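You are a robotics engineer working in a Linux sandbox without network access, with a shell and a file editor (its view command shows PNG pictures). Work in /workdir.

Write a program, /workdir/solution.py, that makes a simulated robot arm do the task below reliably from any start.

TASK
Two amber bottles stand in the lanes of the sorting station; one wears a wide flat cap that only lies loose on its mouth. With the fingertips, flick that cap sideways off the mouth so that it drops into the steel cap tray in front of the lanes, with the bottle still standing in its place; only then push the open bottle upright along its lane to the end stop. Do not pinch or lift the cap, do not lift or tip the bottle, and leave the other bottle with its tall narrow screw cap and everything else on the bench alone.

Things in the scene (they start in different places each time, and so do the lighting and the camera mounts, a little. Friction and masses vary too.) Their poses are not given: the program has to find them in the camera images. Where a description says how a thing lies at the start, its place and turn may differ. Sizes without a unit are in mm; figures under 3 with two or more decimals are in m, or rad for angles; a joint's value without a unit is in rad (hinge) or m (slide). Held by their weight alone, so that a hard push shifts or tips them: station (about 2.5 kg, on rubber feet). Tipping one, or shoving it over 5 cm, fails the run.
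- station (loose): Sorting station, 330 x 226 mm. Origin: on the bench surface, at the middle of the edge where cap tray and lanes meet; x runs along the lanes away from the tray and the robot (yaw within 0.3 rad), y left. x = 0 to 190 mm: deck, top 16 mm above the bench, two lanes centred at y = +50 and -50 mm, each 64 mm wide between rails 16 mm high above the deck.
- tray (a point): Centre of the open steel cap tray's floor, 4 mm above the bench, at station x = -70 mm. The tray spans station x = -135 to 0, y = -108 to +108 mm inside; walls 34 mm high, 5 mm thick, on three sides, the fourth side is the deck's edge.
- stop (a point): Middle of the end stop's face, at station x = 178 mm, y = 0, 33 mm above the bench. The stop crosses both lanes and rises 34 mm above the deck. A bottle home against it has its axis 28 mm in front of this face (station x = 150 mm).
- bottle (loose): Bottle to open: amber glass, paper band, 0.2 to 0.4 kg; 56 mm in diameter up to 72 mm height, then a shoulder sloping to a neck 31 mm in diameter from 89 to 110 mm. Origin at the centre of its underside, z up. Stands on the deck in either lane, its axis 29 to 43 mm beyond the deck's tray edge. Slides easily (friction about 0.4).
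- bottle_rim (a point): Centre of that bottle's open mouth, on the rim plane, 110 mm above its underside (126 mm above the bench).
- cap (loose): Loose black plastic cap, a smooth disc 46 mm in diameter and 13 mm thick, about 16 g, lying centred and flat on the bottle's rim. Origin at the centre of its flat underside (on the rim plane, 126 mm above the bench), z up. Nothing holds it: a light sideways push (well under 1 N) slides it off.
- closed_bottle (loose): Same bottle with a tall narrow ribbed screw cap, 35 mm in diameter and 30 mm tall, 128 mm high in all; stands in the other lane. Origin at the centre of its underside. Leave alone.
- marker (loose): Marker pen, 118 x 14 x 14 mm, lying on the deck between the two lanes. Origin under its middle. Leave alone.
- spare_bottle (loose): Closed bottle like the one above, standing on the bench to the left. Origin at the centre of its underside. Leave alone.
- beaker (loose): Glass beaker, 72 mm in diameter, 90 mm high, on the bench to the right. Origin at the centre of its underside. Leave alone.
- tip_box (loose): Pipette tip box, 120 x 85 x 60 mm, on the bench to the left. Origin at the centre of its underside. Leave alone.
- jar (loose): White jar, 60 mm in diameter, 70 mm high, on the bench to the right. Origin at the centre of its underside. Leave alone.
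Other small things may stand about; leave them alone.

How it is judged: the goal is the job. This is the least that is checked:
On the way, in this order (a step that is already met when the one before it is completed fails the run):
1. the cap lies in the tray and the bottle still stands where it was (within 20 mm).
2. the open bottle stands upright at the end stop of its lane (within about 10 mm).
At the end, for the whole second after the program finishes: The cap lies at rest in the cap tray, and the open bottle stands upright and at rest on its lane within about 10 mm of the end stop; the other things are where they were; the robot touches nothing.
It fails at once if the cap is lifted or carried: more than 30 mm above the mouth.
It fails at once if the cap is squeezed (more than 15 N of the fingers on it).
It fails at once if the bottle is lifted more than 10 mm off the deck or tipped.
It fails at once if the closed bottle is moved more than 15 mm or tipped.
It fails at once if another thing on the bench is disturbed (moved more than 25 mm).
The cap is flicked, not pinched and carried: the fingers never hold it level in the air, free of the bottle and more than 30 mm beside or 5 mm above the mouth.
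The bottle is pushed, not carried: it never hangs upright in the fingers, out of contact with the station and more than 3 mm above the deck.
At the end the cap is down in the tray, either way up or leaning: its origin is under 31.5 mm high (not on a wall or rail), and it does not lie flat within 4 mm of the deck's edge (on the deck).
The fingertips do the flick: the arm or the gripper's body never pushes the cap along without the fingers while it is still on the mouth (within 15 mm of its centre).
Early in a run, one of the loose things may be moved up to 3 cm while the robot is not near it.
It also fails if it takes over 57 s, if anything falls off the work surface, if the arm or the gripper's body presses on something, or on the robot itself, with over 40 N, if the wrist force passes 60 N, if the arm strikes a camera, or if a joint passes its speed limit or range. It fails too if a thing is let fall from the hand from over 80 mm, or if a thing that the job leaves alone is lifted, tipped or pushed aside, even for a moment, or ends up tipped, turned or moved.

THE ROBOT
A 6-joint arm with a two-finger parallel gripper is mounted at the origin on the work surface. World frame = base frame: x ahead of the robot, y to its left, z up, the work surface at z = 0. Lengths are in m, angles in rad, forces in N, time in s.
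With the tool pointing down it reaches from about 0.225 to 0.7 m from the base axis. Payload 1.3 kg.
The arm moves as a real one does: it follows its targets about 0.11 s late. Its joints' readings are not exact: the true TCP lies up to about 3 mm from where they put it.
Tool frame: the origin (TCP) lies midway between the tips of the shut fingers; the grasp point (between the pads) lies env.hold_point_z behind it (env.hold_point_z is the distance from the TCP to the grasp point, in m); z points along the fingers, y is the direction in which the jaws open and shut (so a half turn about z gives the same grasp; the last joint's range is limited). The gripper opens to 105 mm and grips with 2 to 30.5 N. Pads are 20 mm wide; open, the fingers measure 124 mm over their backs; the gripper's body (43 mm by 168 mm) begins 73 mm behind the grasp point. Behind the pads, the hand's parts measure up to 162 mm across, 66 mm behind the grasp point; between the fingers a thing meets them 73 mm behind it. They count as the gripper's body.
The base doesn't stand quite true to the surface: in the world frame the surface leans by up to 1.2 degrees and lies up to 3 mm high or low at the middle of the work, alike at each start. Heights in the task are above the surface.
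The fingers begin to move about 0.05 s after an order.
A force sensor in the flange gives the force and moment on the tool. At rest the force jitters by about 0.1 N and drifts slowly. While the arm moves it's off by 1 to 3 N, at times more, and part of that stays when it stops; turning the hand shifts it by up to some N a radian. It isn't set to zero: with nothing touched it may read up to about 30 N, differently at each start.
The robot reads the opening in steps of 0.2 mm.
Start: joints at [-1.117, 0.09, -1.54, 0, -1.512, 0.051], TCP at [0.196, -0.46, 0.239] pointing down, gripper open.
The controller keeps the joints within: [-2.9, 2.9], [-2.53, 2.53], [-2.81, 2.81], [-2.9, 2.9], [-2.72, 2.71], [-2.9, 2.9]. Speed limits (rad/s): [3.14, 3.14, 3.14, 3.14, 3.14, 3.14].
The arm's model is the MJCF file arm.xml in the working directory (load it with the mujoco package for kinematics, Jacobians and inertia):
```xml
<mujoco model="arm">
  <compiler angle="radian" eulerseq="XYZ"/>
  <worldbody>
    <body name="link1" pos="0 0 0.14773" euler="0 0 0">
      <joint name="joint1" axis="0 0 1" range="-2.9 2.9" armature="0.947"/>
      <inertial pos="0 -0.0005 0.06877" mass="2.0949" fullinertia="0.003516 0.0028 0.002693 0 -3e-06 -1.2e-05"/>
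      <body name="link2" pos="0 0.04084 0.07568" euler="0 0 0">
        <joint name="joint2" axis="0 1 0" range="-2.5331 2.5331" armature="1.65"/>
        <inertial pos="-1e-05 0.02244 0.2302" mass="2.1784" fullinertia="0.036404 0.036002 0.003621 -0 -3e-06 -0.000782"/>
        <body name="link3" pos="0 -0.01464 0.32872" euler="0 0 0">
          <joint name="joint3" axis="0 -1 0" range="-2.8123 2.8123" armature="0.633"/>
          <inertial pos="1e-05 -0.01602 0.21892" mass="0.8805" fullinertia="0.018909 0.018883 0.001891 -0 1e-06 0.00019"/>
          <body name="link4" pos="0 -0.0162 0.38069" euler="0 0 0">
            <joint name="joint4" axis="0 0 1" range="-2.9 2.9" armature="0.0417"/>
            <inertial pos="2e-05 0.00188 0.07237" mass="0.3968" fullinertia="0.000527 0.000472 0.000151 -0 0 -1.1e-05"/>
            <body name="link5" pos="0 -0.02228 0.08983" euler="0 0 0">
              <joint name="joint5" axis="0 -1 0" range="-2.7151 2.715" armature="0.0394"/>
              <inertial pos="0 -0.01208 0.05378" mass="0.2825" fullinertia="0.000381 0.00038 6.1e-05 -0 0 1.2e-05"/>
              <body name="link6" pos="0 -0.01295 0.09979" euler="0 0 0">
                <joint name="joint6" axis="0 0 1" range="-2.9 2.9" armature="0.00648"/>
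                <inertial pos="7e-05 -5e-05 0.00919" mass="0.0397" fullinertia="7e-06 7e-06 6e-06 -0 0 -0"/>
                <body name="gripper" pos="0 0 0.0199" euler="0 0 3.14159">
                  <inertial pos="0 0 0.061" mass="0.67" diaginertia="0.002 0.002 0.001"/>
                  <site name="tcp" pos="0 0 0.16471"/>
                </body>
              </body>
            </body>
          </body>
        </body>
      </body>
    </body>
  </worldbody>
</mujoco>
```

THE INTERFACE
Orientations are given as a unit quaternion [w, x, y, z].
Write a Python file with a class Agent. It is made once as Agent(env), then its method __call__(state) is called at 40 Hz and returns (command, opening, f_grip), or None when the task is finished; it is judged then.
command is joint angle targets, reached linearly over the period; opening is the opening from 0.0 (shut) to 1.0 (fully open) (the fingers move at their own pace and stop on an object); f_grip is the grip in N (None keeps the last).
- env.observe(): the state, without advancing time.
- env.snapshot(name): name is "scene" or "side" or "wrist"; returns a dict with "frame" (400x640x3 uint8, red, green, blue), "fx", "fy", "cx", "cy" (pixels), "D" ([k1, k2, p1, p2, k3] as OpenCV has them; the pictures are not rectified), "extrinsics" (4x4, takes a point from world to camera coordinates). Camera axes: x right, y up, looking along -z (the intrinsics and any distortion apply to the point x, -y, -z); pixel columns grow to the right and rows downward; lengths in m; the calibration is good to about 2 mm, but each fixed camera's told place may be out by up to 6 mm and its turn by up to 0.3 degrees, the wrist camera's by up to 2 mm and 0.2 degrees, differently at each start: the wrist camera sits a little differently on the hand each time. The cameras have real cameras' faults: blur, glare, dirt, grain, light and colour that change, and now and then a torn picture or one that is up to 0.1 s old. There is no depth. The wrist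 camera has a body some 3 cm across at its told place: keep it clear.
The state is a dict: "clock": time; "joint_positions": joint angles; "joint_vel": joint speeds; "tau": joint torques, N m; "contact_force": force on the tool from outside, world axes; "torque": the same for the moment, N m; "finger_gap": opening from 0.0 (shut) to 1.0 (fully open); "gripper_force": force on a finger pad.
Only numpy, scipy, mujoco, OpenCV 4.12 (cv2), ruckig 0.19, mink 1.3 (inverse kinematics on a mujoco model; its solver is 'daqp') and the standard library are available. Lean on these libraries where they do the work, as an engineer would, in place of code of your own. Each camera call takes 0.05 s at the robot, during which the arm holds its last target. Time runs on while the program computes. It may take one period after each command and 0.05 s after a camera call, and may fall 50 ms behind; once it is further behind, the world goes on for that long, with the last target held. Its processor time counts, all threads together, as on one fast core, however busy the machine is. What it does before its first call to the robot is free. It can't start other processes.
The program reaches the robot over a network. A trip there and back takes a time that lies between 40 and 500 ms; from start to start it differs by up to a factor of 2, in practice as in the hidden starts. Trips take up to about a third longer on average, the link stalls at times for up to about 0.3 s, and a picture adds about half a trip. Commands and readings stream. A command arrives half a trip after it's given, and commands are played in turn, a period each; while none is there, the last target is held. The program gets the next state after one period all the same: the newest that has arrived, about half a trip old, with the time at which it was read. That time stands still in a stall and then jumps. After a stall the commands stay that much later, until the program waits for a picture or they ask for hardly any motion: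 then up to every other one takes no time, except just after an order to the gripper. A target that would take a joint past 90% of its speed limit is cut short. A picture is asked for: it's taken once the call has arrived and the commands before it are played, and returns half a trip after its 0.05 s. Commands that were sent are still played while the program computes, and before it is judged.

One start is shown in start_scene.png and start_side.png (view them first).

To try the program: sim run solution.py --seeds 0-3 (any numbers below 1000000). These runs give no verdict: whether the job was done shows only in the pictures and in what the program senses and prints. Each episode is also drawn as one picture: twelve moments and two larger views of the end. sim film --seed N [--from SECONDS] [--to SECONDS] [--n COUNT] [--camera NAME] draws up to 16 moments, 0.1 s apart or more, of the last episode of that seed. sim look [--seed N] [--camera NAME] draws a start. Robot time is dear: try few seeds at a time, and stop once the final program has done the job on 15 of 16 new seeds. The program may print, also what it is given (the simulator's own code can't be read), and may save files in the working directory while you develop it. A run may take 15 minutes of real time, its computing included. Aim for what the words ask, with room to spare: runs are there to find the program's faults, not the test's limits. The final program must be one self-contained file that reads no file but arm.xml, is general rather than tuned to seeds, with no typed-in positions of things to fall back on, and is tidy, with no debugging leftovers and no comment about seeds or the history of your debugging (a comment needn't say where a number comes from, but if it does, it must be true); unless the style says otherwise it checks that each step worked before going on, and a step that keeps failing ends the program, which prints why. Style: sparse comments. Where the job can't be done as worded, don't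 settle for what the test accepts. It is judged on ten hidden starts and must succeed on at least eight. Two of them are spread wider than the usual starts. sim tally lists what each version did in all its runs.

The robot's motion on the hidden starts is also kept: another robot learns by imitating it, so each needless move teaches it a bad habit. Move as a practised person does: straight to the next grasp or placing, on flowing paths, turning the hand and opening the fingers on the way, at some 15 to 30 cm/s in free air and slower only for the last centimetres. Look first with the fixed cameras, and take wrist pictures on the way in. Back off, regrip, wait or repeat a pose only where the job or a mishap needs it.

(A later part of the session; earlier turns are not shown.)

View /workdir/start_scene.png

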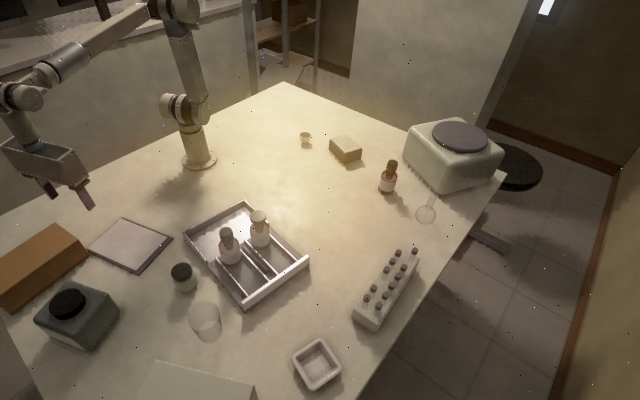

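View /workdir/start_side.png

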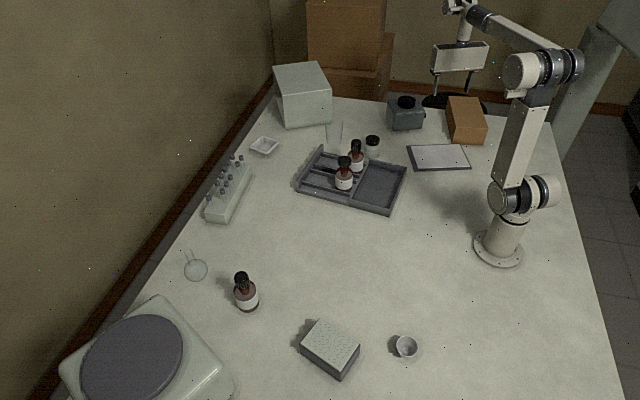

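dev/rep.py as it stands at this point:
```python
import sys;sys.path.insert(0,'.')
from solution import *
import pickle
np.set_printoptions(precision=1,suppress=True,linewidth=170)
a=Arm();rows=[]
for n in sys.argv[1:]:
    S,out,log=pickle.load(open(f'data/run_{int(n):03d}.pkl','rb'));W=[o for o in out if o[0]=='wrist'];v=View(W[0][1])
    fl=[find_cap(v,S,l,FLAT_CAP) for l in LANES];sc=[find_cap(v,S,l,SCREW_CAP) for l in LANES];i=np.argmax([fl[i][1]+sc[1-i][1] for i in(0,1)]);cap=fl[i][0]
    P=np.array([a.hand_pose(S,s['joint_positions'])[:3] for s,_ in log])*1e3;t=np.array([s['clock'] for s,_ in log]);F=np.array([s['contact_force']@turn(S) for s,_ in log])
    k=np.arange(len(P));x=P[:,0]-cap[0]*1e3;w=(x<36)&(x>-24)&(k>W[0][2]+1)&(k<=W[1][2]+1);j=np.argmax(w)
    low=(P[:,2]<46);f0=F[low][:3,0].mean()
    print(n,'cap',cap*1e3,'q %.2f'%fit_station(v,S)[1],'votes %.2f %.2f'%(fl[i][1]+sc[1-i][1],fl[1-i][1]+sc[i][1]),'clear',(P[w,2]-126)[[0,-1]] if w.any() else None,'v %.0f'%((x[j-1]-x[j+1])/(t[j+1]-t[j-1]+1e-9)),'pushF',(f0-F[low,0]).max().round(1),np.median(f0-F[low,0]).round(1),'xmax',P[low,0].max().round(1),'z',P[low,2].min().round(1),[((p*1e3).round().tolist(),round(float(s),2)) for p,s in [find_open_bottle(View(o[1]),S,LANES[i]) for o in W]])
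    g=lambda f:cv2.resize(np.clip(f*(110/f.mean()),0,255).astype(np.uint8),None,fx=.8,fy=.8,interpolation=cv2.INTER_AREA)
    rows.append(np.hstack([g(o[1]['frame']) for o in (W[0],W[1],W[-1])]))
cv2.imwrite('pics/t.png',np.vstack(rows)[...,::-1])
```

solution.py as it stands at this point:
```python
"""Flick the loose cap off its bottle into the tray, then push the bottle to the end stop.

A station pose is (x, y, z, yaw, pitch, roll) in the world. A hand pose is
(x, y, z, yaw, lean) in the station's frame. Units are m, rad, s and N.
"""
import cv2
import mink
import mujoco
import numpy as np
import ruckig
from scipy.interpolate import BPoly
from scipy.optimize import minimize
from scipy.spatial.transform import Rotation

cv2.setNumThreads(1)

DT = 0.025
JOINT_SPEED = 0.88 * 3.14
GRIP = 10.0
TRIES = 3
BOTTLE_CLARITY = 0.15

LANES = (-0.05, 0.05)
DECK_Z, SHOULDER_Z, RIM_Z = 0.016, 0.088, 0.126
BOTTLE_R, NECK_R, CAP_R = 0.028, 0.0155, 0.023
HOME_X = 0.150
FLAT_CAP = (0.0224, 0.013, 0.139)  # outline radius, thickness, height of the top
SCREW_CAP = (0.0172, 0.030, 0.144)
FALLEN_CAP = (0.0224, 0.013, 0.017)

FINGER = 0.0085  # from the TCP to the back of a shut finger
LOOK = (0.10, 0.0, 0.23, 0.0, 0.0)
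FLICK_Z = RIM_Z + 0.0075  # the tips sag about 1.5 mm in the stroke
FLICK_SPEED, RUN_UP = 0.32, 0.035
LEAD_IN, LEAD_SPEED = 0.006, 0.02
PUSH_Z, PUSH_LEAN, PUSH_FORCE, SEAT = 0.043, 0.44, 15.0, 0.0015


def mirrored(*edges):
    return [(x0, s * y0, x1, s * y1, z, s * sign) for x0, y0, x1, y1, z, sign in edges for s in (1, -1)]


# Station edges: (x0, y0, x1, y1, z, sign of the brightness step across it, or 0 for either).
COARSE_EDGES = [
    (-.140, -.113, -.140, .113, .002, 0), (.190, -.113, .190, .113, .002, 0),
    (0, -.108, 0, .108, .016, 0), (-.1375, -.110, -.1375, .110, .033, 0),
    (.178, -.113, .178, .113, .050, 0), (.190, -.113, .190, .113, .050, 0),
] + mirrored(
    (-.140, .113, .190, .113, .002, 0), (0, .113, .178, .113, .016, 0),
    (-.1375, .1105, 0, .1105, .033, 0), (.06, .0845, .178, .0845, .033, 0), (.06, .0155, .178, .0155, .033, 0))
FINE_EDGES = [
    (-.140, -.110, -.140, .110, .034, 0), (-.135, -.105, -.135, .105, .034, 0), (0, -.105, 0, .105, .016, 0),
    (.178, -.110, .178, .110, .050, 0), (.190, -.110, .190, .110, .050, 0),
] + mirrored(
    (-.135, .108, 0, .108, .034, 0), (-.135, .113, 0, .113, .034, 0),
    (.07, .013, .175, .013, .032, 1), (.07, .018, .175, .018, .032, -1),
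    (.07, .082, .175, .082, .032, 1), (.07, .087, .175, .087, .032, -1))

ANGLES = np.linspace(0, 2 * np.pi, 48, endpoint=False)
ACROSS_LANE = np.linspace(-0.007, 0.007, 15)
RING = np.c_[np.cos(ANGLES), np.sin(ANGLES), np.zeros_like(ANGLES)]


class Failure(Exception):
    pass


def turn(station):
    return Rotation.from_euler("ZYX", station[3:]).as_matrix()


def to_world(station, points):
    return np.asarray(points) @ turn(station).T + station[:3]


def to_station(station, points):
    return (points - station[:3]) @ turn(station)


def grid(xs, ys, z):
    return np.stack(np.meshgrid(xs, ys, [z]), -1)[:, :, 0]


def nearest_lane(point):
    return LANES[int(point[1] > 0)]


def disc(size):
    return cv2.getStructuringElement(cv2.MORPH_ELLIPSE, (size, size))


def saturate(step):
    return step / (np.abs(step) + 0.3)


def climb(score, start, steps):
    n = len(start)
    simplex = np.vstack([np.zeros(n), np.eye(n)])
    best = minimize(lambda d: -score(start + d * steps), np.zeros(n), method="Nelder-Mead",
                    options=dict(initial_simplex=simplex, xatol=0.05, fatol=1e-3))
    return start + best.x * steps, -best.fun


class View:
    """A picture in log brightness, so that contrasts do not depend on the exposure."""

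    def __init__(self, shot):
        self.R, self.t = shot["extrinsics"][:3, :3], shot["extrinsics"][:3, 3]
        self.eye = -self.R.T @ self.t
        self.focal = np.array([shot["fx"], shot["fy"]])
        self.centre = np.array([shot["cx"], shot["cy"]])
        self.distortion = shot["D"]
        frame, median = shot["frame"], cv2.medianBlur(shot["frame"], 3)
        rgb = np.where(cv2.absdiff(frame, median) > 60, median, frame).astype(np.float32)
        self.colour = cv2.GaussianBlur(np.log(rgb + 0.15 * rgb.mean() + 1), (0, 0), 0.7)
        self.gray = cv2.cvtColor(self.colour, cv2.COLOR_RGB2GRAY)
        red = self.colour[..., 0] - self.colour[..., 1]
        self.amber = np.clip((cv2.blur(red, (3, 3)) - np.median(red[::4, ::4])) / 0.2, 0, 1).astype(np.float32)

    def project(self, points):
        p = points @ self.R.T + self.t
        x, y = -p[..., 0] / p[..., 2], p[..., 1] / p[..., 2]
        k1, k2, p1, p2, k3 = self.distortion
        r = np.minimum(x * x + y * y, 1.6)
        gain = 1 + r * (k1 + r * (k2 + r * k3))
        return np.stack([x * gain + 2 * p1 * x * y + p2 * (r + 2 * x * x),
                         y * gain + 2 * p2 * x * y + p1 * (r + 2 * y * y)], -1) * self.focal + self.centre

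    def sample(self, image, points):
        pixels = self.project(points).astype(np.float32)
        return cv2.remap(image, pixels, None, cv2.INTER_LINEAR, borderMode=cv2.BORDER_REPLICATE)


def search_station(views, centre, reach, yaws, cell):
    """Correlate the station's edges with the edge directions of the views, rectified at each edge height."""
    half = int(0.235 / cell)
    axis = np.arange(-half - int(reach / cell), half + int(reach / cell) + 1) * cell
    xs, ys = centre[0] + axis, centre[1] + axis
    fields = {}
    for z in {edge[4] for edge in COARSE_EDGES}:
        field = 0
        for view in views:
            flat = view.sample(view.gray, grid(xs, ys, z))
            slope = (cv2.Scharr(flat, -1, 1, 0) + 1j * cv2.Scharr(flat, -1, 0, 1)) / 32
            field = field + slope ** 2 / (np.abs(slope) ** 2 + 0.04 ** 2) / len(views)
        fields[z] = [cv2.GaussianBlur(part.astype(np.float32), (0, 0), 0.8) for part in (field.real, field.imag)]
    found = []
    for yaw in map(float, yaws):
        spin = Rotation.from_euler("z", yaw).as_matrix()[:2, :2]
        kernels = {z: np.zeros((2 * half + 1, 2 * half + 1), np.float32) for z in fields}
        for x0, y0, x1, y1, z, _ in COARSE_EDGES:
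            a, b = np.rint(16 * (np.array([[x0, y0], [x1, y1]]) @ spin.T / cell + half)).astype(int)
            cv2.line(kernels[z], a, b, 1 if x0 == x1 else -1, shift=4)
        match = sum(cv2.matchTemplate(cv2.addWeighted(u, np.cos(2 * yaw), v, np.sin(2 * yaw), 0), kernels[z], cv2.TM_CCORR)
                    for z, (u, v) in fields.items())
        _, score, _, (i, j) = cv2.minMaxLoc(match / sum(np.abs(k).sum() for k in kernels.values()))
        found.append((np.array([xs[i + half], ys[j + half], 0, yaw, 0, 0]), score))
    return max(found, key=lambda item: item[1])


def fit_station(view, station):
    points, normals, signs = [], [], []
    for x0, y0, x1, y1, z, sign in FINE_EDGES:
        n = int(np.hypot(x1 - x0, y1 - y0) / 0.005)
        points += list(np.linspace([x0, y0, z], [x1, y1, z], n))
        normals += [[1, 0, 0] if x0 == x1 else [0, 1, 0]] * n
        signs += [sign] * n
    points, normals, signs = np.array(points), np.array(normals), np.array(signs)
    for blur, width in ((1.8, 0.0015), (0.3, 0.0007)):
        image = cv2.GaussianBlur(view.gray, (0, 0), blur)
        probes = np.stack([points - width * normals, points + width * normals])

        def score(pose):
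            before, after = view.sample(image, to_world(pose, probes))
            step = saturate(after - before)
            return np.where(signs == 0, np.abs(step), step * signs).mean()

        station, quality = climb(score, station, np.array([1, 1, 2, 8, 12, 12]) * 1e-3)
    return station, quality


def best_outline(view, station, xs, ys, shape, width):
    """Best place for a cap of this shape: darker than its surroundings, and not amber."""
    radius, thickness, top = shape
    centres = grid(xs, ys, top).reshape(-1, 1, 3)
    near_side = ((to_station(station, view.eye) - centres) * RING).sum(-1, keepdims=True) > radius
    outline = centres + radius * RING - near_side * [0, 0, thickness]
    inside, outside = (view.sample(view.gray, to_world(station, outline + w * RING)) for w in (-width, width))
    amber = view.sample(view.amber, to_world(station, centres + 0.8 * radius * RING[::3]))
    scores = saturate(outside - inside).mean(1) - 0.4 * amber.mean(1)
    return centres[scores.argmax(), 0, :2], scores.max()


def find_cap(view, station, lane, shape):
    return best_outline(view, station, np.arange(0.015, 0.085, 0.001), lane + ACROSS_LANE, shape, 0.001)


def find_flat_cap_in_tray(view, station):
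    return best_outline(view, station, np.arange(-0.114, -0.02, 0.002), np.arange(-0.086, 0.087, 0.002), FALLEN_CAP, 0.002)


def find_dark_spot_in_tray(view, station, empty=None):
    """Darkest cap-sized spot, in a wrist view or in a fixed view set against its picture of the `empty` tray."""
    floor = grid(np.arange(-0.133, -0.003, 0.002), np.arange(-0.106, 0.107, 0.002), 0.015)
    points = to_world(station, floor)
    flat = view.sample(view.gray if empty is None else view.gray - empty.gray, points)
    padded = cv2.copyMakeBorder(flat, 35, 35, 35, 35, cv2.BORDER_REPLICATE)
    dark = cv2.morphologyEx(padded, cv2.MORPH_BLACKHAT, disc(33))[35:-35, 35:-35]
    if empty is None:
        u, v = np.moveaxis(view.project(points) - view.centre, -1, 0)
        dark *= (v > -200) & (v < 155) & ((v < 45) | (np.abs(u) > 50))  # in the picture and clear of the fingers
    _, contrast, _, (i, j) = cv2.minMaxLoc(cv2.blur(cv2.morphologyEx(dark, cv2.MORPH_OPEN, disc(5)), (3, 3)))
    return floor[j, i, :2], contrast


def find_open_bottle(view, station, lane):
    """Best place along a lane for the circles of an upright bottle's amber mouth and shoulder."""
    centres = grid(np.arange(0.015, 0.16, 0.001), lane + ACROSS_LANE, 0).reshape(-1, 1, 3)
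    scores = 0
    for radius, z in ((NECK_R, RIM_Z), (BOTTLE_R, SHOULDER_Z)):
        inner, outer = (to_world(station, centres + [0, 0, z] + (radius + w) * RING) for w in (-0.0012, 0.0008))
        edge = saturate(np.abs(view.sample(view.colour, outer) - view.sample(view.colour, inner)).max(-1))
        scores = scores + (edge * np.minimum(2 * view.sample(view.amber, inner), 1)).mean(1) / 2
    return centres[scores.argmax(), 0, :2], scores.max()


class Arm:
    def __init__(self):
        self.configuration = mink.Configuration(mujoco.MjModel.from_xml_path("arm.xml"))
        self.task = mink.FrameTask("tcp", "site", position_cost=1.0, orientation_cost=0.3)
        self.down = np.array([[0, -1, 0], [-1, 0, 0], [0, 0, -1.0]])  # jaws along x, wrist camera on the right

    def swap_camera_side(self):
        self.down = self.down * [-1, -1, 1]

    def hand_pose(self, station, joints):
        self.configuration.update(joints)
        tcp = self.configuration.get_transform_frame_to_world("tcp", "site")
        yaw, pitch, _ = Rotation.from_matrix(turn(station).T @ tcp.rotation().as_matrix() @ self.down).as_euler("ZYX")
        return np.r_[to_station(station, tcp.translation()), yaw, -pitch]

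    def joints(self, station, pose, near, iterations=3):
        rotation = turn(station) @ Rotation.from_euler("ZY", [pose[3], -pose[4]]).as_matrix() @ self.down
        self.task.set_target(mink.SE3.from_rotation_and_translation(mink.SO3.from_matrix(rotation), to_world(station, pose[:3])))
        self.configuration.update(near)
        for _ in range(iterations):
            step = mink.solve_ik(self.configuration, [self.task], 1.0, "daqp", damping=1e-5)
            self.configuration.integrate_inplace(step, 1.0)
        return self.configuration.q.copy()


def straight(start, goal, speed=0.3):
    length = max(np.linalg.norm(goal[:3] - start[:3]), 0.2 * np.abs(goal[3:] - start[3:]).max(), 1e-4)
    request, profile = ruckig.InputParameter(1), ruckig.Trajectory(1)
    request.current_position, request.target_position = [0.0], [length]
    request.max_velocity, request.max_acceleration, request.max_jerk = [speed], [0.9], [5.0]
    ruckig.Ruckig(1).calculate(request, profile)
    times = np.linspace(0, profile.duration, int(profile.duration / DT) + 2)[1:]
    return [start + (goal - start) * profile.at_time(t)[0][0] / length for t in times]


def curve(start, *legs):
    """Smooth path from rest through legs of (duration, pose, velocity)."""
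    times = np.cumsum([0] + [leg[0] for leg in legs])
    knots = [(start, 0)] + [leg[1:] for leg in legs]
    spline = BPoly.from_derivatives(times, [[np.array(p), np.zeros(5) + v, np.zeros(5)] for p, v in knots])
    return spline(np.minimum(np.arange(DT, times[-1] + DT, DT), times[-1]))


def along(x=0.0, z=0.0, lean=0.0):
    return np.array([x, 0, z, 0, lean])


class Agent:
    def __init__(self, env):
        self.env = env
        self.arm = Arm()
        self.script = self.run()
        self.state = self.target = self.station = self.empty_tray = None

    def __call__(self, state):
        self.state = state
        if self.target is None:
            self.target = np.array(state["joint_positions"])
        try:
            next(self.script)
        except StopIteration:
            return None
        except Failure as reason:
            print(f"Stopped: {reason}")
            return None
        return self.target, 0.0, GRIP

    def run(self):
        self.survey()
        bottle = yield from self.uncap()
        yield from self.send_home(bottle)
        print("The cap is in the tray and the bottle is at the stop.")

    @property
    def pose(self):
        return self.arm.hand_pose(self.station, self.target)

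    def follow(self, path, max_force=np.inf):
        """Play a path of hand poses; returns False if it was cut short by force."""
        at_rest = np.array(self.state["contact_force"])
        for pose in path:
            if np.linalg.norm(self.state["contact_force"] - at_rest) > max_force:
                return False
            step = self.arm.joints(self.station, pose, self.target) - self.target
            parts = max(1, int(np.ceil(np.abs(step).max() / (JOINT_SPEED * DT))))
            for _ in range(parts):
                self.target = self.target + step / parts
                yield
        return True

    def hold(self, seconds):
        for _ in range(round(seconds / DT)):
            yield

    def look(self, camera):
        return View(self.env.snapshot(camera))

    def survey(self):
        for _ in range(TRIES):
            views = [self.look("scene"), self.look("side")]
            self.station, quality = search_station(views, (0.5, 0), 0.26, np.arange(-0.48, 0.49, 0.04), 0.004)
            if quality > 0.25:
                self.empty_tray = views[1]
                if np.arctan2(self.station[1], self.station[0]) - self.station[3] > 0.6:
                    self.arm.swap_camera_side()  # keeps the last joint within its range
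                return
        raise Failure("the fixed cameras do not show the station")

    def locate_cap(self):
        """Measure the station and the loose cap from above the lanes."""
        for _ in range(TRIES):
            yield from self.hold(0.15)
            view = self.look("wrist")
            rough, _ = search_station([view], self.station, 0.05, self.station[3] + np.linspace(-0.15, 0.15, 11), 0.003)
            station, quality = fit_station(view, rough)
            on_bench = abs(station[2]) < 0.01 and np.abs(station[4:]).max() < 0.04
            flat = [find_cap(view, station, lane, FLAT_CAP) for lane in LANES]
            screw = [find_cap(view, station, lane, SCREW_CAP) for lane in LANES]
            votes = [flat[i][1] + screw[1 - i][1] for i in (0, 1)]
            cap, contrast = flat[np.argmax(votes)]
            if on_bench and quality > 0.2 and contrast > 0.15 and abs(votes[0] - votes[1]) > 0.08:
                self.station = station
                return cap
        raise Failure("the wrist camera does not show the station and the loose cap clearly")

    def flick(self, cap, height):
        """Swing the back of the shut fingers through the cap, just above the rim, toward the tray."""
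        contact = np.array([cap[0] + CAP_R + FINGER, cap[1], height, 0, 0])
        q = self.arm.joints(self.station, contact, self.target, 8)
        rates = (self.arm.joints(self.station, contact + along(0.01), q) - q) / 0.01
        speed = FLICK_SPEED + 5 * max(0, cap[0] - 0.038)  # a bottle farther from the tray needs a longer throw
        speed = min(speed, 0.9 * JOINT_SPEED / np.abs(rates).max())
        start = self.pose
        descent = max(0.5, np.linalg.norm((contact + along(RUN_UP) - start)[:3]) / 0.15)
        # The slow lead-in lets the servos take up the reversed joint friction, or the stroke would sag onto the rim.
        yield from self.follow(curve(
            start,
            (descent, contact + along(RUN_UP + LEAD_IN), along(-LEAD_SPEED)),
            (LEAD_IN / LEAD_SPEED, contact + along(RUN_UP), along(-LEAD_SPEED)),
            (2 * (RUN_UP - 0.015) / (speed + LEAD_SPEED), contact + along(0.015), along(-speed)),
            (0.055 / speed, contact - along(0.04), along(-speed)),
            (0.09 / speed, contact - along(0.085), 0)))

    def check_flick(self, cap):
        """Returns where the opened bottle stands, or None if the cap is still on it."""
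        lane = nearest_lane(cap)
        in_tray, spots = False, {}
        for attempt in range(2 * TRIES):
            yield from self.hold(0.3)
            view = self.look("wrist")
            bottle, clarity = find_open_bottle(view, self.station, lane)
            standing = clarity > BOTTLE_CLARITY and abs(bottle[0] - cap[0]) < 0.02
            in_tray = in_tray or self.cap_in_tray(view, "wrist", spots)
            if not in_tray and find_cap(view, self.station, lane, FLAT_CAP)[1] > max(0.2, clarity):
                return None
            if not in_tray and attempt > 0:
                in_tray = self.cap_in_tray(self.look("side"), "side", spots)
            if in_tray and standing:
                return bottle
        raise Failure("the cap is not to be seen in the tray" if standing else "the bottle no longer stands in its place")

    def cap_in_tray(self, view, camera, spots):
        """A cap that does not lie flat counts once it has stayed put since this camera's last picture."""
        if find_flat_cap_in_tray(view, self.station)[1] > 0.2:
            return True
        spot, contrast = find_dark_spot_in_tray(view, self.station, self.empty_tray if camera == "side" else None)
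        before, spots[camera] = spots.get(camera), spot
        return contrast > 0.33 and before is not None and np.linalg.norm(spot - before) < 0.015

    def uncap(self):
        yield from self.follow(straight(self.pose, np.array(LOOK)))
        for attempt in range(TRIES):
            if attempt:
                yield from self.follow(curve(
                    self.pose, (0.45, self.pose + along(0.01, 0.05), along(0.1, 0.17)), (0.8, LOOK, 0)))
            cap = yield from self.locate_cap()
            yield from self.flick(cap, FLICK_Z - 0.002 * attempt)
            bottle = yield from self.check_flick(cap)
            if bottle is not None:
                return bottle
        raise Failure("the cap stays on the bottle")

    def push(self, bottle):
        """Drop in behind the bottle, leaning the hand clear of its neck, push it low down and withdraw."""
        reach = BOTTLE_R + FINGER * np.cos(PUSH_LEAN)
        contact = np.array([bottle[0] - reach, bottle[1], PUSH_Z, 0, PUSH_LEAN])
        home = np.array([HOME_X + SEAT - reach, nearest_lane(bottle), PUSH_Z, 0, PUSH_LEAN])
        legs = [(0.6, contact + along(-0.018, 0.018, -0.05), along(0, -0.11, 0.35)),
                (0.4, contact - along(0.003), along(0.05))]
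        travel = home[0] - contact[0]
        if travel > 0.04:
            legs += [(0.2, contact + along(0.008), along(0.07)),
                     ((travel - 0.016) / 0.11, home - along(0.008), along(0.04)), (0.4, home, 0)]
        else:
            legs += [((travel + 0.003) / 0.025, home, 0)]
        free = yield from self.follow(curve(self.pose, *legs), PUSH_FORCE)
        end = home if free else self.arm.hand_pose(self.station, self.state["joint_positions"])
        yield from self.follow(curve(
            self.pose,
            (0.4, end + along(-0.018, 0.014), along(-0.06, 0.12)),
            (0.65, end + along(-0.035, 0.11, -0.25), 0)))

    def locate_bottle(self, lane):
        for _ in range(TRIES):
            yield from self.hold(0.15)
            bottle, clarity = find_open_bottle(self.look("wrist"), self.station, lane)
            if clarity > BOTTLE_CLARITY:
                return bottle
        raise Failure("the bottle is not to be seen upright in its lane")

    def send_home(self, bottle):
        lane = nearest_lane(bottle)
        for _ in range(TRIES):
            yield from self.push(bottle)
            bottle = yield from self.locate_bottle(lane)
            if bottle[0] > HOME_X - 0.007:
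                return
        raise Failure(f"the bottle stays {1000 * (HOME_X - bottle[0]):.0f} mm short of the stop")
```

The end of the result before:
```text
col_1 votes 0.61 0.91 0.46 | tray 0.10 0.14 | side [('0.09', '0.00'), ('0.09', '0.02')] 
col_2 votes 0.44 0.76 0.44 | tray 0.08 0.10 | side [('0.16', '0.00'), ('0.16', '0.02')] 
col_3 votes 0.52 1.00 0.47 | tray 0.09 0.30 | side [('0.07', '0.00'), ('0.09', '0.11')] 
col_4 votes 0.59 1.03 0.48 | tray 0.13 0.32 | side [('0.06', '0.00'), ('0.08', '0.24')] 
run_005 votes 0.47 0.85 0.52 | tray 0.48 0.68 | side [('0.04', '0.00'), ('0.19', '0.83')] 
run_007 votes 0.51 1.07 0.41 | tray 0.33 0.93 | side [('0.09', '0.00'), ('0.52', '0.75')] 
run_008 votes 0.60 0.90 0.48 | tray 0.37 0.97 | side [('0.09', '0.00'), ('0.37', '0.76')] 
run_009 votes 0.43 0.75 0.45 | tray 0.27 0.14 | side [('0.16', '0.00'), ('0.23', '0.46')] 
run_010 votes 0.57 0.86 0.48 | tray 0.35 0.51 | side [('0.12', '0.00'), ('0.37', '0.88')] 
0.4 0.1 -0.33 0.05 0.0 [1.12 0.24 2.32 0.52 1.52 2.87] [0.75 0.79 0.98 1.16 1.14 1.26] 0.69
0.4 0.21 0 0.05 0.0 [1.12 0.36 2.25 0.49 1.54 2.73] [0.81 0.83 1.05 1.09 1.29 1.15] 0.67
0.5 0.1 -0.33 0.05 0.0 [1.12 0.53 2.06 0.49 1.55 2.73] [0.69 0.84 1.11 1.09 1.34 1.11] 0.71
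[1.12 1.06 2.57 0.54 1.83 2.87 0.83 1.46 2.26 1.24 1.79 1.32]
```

```bash
cd /workdir; sed -i 's/self.station\[3\] > 0.6:/self.station[3] > 0.5:/' solution.py; cat solution.py dev/hook.py > dev/logged.py
cat solution.py > dev/forced.py; cat >> dev/forced.py <<'E'
class Agent(Agent):
    nf=0; npush=0
    def survey(s):
        super().survey(); s.arm.swap_camera_side()
    def flick(s,cap,h):
        s.nf+=1; print('flick',cap,h)
        yield from super().flick(cap,h+(.012 if s.nf==1 else 0))
    def push(s,b):
        global SEAT
        s.npush+=1; SEAT=-.015 if s.npush==1 else .0015; print('push',b)
        yield from super().push(b)
E
cat dev/hook.py >> dev/forced.py; sim run dev/logged.py --seeds 8-11; sim run dev/forced.py --seeds 3; python dev/rep.py 11 12 13 14
```

View /workdir/pics/t.png

```text
seed 8: ran (12.19 s, 0.12 s of it while the program computed)
  peaks (forces smoothed over 0.04 s; joint_speed as a share of its limit): {'wrist_N': 1.75, 'joint_speed': 0.46}
  printed:
    The cap is in the tray and the bottle is at the stop.
    data/run_014.pkl [ 0.4718  0.1587 -0.0018  0.1786 -0.0052 -0.0047]
seed 9: ran (11.48 s, 0.12 s of it while the program computed)
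  peaks (forces smoothed over 0.04 s; joint_speed as a share of its limit): {'wrist_N': 1.32, 'joint_speed': 0.48}
  printed:
    The cap is in the tray and the bottle is at the stop.
    data/run_013.pkl [ 5.317e-01 -1.880e-02 -5.000e-04  1.703e-01 -1.200e-02  7.000e-04]
seed 10: ran (11.9 s, 0.14 s of it while the program computed)
  peaks (forces smoothed over 0.04 s; joint_speed as a share of its limit): {'wrist_N': 7.92, 'joint_speed': 0.43}
  printed:
    The cap is in the tray and the bottle is at the stop.
    data/run_012.pkl [ 0.4795 -0.1401 -0.0031 -0.2076 -0.0141  0.0037]
seed 11: ran (11.67 s, 0.14 s of it while the program computed)
  peaks (forces smoothed over 0.04 s; joint_speed as a share of its limit): {'wrist_N': 1.32, 'joint_speed': 0.46}
  printed:
    The cap is in the tray and the bottle is at the stop.
    data/run_011.pkl [ 0.5048 -0.035  -0.0019 -0.2767 -0.0038  0.0038]
seed 8 drawn, picture: /workdir/pics/film_16_8.png
seed 9 drawn, picture: /workdir/pics/film_16_9.png
seed 10 drawn, picture: /workdir/pics/film_16_10.png
seed 11 drawn, picture: /workdir/pics/film_16_11.png
4 run
seed 3: ran (18.69 s, 0.16 s of it while the program computed)
  peaks (forces smoothed over 0.04 s; joint_speed as a share of its limit): {'wrist_N': 7.41, 'joint_speed': 0.47}
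  printed:
    flick [ 0.037 -0.052] 0.1335
    flick [ 0.037 -0.052] 0.1315
    push [ 0.037 -0.051]
    push [ 0.134 -0.052]
    The cap is in the tray and the bottle is at the stop.
    data/run_015.pkl [ 4.994e-01  2.340e-02  1.000e-04  5.310e-02 -1.600e-03  2.000e-04]
seed 3 drawn, picture: /workdir/pics/film_17_3.png
1 run
11 cap [33. 52.] q 0.33 votes 0.93 0.51 clear [5.9 6.7] v 314 pushF 1.7 0.2 xmax 115.7 z 41.1 [([35.0, 48.0], 0.16), ([34.0, 52.0], 0.47), ([149.0, 51.0], 0.47)]
12 cap [ 36. -48.] q 0.39 votes 0.95 0.51 clear [6.3 6.3] v 296 pushF 5.3 -0.3 xmax 114.7 z 42.0 [([37.0, -49.0], 0.12), ([36.0, -48.0], 0.42), ([151.0, -46.0], 0.48)]
13 cap [38. 52.] q 0.32 votes 0.73 0.36 clear [6.  6.8] v 307 pushF 3.1 0.1 xmax 115.6 z 41.3 [([41.0, 48.0], 0.04), ([38.0, 52.0], 0.44), ([149.0, 52.0], 0.44)]
14 cap [39. 50.] q 0.31 votes 0.99 0.56 clear [5.8 6.6] v 312 pushF 2.0 0.2 xmax 115.5 z 41.3 [([41.0, 46.0], 0.15), ([40.0, 49.0], 0.45), ([151.0, 52.0], 0.46)]
```

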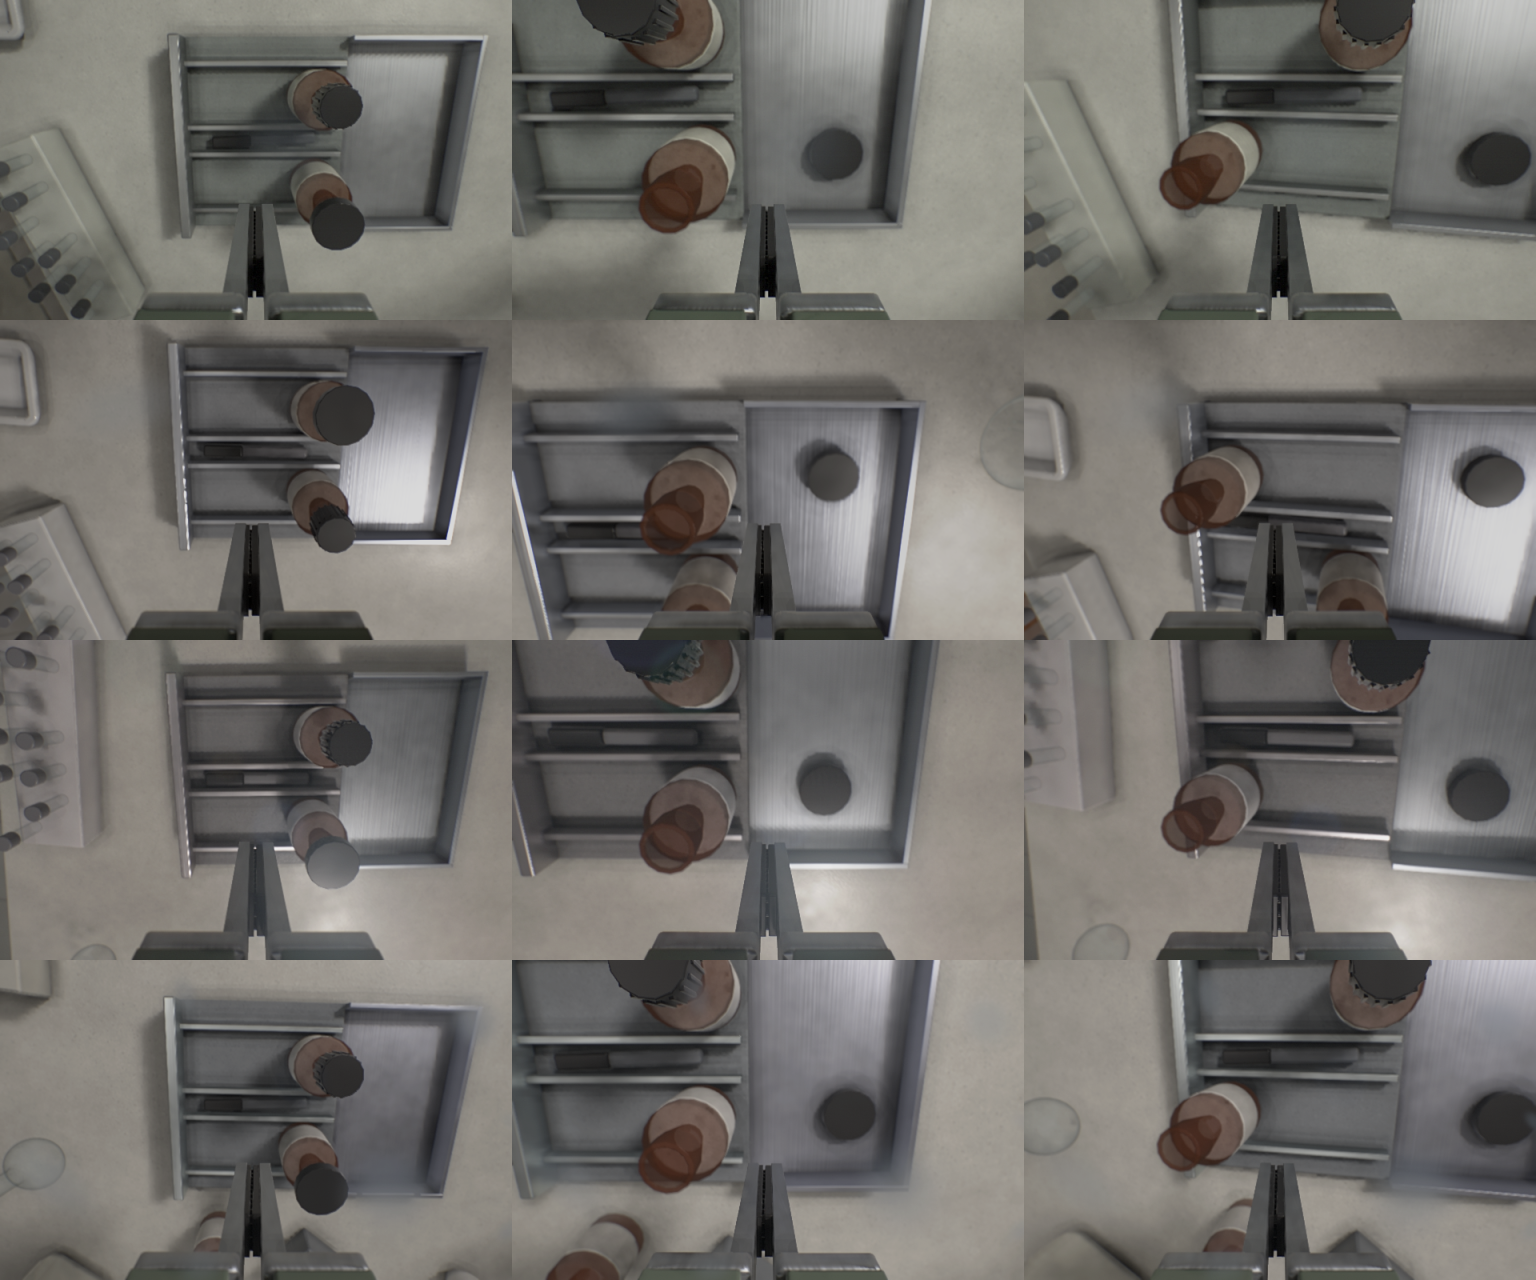

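```bash
cd /workdir; cat > dev/s.py <<'E'
import sys;sys.path.insert(0,'.')
from solution import *
import pickle,glob
from multiprocessing import Pool
np.set_printoptions(precision=1,suppress=True,linewidth=170)
def loc(sh,S0):
    view=View(sh);rough,_=search_station([view],S0,.05,S0[3]+np.linspace(-.15,.15,11),.003);S,q=fit_station(view,rough)
    ok=abs(S[2])<.01 and abs(S[4:]).max()<.04
    fl=[find_cap(view,S,l,FLAT_CAP) for l in LANES];sc=[find_cap(view,S,l,SCREW_CAP) for l in LANES];v=[fl[i][1]+sc[1-i][1] for i in(0,1)];c,k=fl[np.argmax(v)]
    return ok and q>.2 and k>.15 and abs(v[0]-v[1])>.08,to_world(S,np.r_[c,.126]),q,k
def one(f):
    S,out,log=pickle.load(open(f,'rb'));sh=[o[1] for o in out if o[0]=='wrist'][0];g=np.random.default_rng(len(log));_,P0,q0,k0=loc(sh,S);R=[]
    sv=[search_station([View(out[i][1]) for i in ii],(.5,0),.26,np.arange(-.48,.49,.04),.004) for ii in ((0,1),(0,),(1,))]
    print(f,'q %.2f k %.2f'%(q0,k0),[('%.2f'%s,round(np.linalg.norm((p-S)[:2])*1e3)) for p,s in sv])
    for kind in range(4):
      for n in range(8):
        im=sh['frame'].copy();S0=S.copy()
        if kind==0: r=g.integers(30,300);im[r:]=np.roll(im[r:],g.choice([-1,1])*g.integers(3,25),1)
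        if kind==1:
            Y,X=np.mgrid[:400,:640];c=View(sh).project(P0)+g.normal(0,30,2);a=.8*np.exp(-((X-c[0])**2+(Y-c[1])**2)/2/60**2)[...,None];im=np.clip(im+a*1.5*im.mean(),0,255).astype(np.uint8)
        if kind==2: im=np.clip(cv2.GaussianBlur(im,(0,0),1.6)+g.normal(0,.05*im.mean(),im.shape),0,255).astype(np.uint8)
        if kind==3: S0[:2]+=g.uniform(-.035,.035,2);S0[3]+=g.uniform(-.1,.1)
        ok,P,q,k=loc(dict(sh,frame=im),S0);R.append(np.r_[kind,ok,(P-P0)*1e3@turn(S)])
    return R
with Pool(4) as p:R=np.vstack(p.map(one,[f for f in sorted(glob.glob('data/run*')) if '006' not in f]))
for k in range(4):
    r=R[R[:,0]==k];a=r[r[:,1]>0];print(k,len(a),len(r),np.percentile(abs(a[:,2:]),95,axis=0),abs(a[:,2:]).max(0))
E
python dev/s.py
```

View /workdir/pics/film_17_3.png

```text
data/run_007.pkl q 0.46 k 0.51 [('0.51', 2), ('0.54', 8), ('0.56', 4)]
data/run_013.pkl q 0.32 k 0.35 [('0.48', 4), ('0.59', 4), ('0.59', 19)]
data/run_008.pkl q 0.45 k 0.60 [('0.52', 3), ('0.58', 8), ('0.60', 4)]
data/run_012.pkl q 0.36 k 0.56 [('0.50', 6), ('0.54', 5), ('0.53', 9)]
data/run_009.pkl q 0.36 k 0.42 [('0.48', 9), ('0.51', 5), ('0.55', 11)]
data/run_011.pkl q 0.33 k 0.50 [('0.40', 6), ('0.44', 14), ('0.47', 9)]
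data/run_014.pkl q 0.31 k 0.52 [('0.44', 11), ('0.47', 19), ('0.55', 8)]
data/run_005.pkl q 0.33 k 0.47 [('0.48', 2), ('0.48', 6), ('0.51', 4)]
data/run_010.pkl q 0.32 k 0.55 [('0.47', 1), ('0.47', 3), ('0.49', 5)]
data/run_015.pkl q 0.36 k 0.50 [('0.51', 1), ('0.48', 3), ('0.56', 5)]
0 67 80 [15.4  1.1  3. ] [16.5  1.5  4.7]
1 75 80 [1.2 0.9 2.8] [1.5 1.  3.7]
2 78 80 [1.3 1.  3.1] [1.7 1.2 4. ]
3 80 80 [1.2 0.5 2.6] [1.3 1.  2.9]
```

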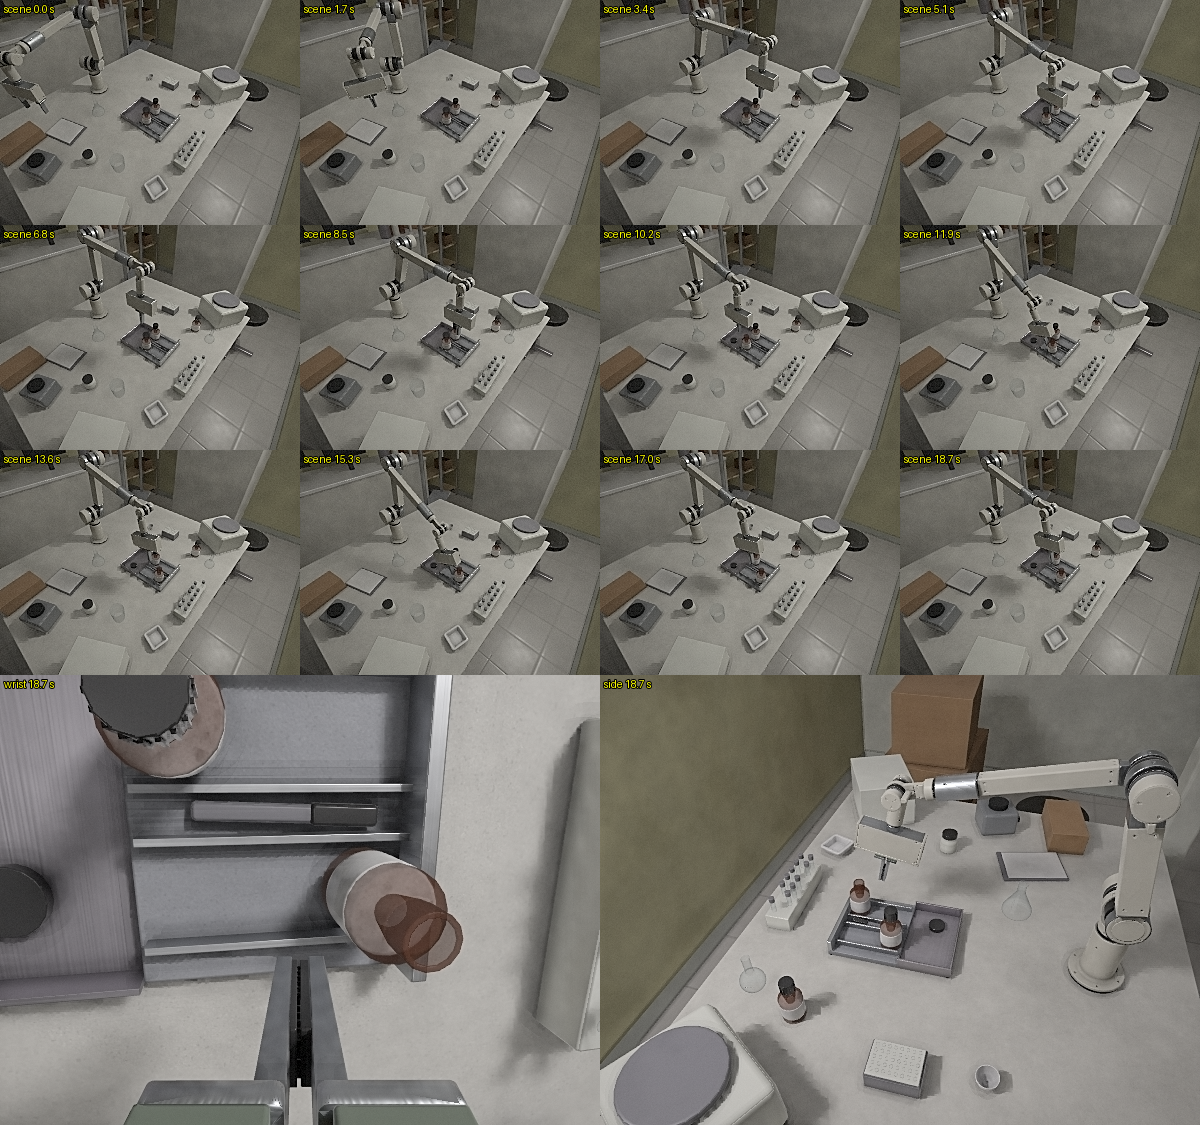

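```bash
cd /workdir; cat > dev/t.py <<'E'
import sys;sys.path.insert(0,'.')
from solution import *
import pickle,glob
np.set_printoptions(precision=1,suppress=True,linewidth=170)
def tear(fr):
    g=cv2.blur(cv2.cvtColor(fr,cv2.COLOR_RGB2GRAY).astype(np.float32),(5,1));d=abs(np.diff(g,axis=0)).mean(1)
    r=d[2:-2]/np.maximum(d[:-4],d[4:]);return r.max(),r.argmax()+2
A=[]
for f in sorted(glob.glob('data/run*')+glob.glob('data/col*')):
    S,out,log=pickle.load(open(f,'rb'))
    for k,o in enumerate(out):A.append((*tear(o[1]['frame']),f,k,o[0],o[1]['frame']))
A.sort(key=lambda a:-a[0]);print(len(A))
for a in A[:12]:print(a[:5])
cv2.imwrite('pics/t.png',np.vstack([np.hstack([a[5] for a in A[i:i+3]]) for i in(0,3)])[...,::-1])
for f in sorted(glob.glob('data/run*')):
    if '006' in f:continue
    S,out,log=pickle.load(open(f,'rb'));v=View([o[1] for o in out if o[0]=='wrist'][0]);g=np.random.default_rng(0);R=[]
    for n in range(8):
        s,q=fit_station(v,np.r_[S[:2]+g.uniform(-.002,.002,2),0,S[3]+g.uniform(-.015,.015),0,0]);R.append((round(float(q),3),round(float(to_world(s,[.036,0,.126])[2])*1e3-126,1)))
    print(f,sorted(R)[::-1])
E
python dev/t.py
```

View /workdir/pics/t.png

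```text
103
(np.float32(11.59901), np.int64(139), 'data/col_2.pkl', 4, 'wrist')
(np.float32(8.983519), np.int64(364), 'data/run_013.pkl', 3, 'wrist')
(np.float32(8.828145), np.int64(182), 'data/col_4.pkl', 2, 'wrist')
(np.float32(7.6246963), np.int64(114), 'data/run_009.pkl', 3, 'wrist')
(np.float32(7.087906), np.int64(141), 'data/run_015.pkl', 5, 'wrist')
(np.float32(6.688871), np.int64(152), 'data/run_009.pkl', 2, 'wrist')
(np.float32(6.619924), np.int64(274), 'data/run_012.pkl', 2, 'wrist')
(np.float32(6.425015), np.int64(152), 'data/col_2.pkl', 2, 'wrist')
(np.float32(6.3785424), np.int64(189), 'data/run_015.pkl', 4, 'wrist')
(np.float32(6.3596525), np.int64(90), 'data/col_4.pkl', 5, 'wrist')
(np.float32(6.0018215), np.int64(134), 'data/col_4.pkl', 3, 'wrist')
(np.float32(5.5524635), np.int64(87), 'data/col_2.pkl', 5, 'wrist')
data/run_005.pkl [(0.327, 0.4), (0.327, 0.3), (0.327, 0.3), (0.327, 0.2), (0.327, 0.2), (0.327, 0.2), (0.327, 0.2), (0.323, -0.6)]
data/run_007.pkl [(0.458, -2.3), (0.458, -2.3), (0.458, -2.3), (0.458, -2.4), (0.458, -2.5), (0.457, -2.2), (0.457, -2.2), (0.457, -2.3)]
data/run_008.pkl [(0.447, -0.5), (0.447, -0.6), (0.447, -0.6), (0.447, -0.7), (0.447, -0.8), (0.447, -0.8), (0.447, -0.8), (0.444, -1.7)]
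data/run_009.pkl [(0.362, -0.4), (0.361, -0.3), (0.361, -0.4), (0.361, -0.4), (0.361, -0.5), (0.361, -0.5), (0.361, -0.6), (0.361, -0.6)]
data/run_010.pkl [(0.336, -0.7), (0.336, -0.7), (0.336, -0.7), (0.336, -0.7), (0.336, -0.7), (0.336, -0.8), (0.335, -0.8), (0.333, -1.1)]
data/run_011.pkl [(0.333, -1.7), (0.333, -1.7), (0.333, -1.8), (0.333, -1.8), (0.333, -1.8), (0.333, -1.8), (0.332, -1.6), (0.332, -1.8)]
data/run_012.pkl [(0.391, -2.6), (0.391, -2.8), (0.391, -2.8), (0.391, -2.8), (0.391, -3.0), (0.39, -2.9), (0.39, -3.1), (0.39, -3.1)]
data/run_013.pkl [(0.331, 0.6), (0.33, 0.6), (0.33, 0.4), (0.323, -0.0), (0.323, -0.0), (0.323, -0.0), (0.323, -0.1), (0.323, -0.1)]
data/run_014.pkl [(0.31, -1.4), (0.31, -1.5), (0.31, -1.5), (0.31, -1.5), (0.31, -1.6), (0.31, -1.6), (0.31, -1.7), (0.297, -0.4)]
data/run_015.pkl [(0.363, 0.2), (0.363, 0.1), (0.363, 0.1), (0.363, 0.1), (0.363, 0.1), (0.363, -0.0), (0.363, -0.1), (0.363, -0.1)]
```

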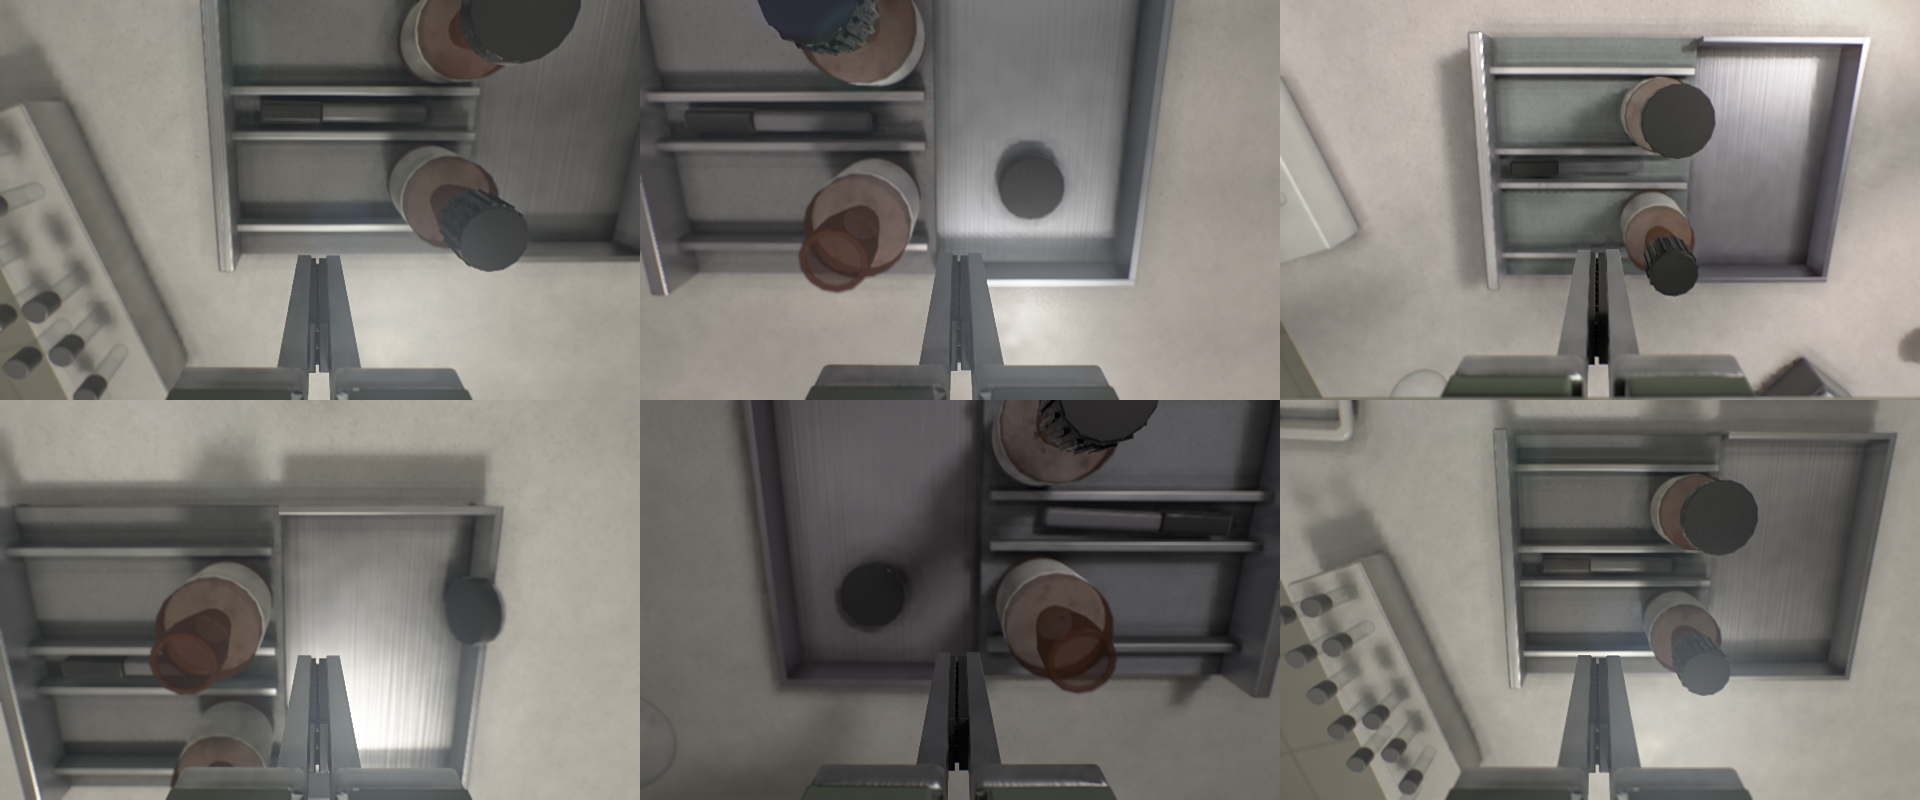

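```bash
cd /workdir; python - <<'E'
s=open('solution.py').read()
def between(a,b,new):
    global s
    i=s.index(a);j=s.index(b,i) if b else len(s);s=s[:i]+new+s[j:]
between('    for blur, width in ((1.8','def best_outline','''
    def refine(start, blur, width):
        image = cv2.GaussianBlur(view.gray, (0, 0), blur)
        probes = np.stack([points - width * normals, points + width * normals])

        def score(pose):
            before, after = view.sample(image, to_world(pose, probes))
            step = saturate(after - before)
            return np.where(signs == 0, np.abs(step), step * signs).mean()

        return climb(score, start, np.array([1, 1, 2, 8, 12, 12]) * 1e-3)

    # The twin edges of the thin walls give false peaks, so climb from several starts.
    starts = [station + [dx, 0, dz, 0, 0, 0] for dx in (-0.0015, 0.0015) for dz in (-0.003, 0.003)]
    fits = [refine(refine(start, 1.5, 0.0012)[0], 0.3, 0.0007) for start in starts]
    return refine(max(fits, key=lambda fit: fit[1])[0], 0.3, 0.0007)


''')
s=s.replace('''        """Measure the station and the loose cap from above the lanes."""
        for _ in range(TRIES):
''','''        """Measure the station and the loose cap from above the lanes, shifting the view if glare or dirt spoils it."""
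        for attempt, shift in enumerate((0, -0.04, 0.03, -0.02)):
            if attempt:
                yield from self.follow(straight(self.pose, LOOK + along(shift, 0.01)))
''').replace("contrast > 0.15 and abs","contrast > 0.12 and abs").replace("if quality > 0.25:","if quality > 0.22:")
s=s.replace("LOOK = (0.10, 0.0, 0.23, 0.0, 0.0)","LOOK = np.array([0.10, 0.0, 0.23, 0.0, 0.0])").replace("np.array(LOOK)","LOOK")
s=s.replace('''def turn(station):
    return Rotation.from_euler("ZYX", station[3:]).as_matrix()''','''def turn(station):
    yaw, pitch, roll = station[3:]
    return cv2.Rodrigues(np.array([0, 0, yaw]))[0] @ cv2.Rodrigues(np.array([roll, pitch, 0]))[0]''')
open('solution.py','w').write(s)
E
sed -i 's/k>.15/k>.12/' dev/s.py; time python dev/s.py | tail -4; python - <<'E'
from solution import *
import pickle,time
S,out,log=pickle.load(open('data/run_012.pkl','rb'));v=View(out[2][1]);t=time.time();print(fit_station(v,S*[1,1,0,1,0,0]),time.time()-t)
E
```

```text
0 69 80 [15.8  1.   1.9] [16.1  1.7  5.2]
1 77 80 [0.8 0.8 0.2] [1.  1.  0.3]
2 80 80 [1.  0.9 0.9] [1.5 1.2 1.8]
3 80 80 [0.9 0.1 0.2] [1.  0.2 0.2]
(array([ 0.47951911, -0.14010235, -0.00313722, -0.20747822, -0.01379447,
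        0.00327164]), np.float64(0.39097431566906454)) 0.12123608589172363

real	0m24.076s
user	1m19.126s
sys	0m0.584s
```

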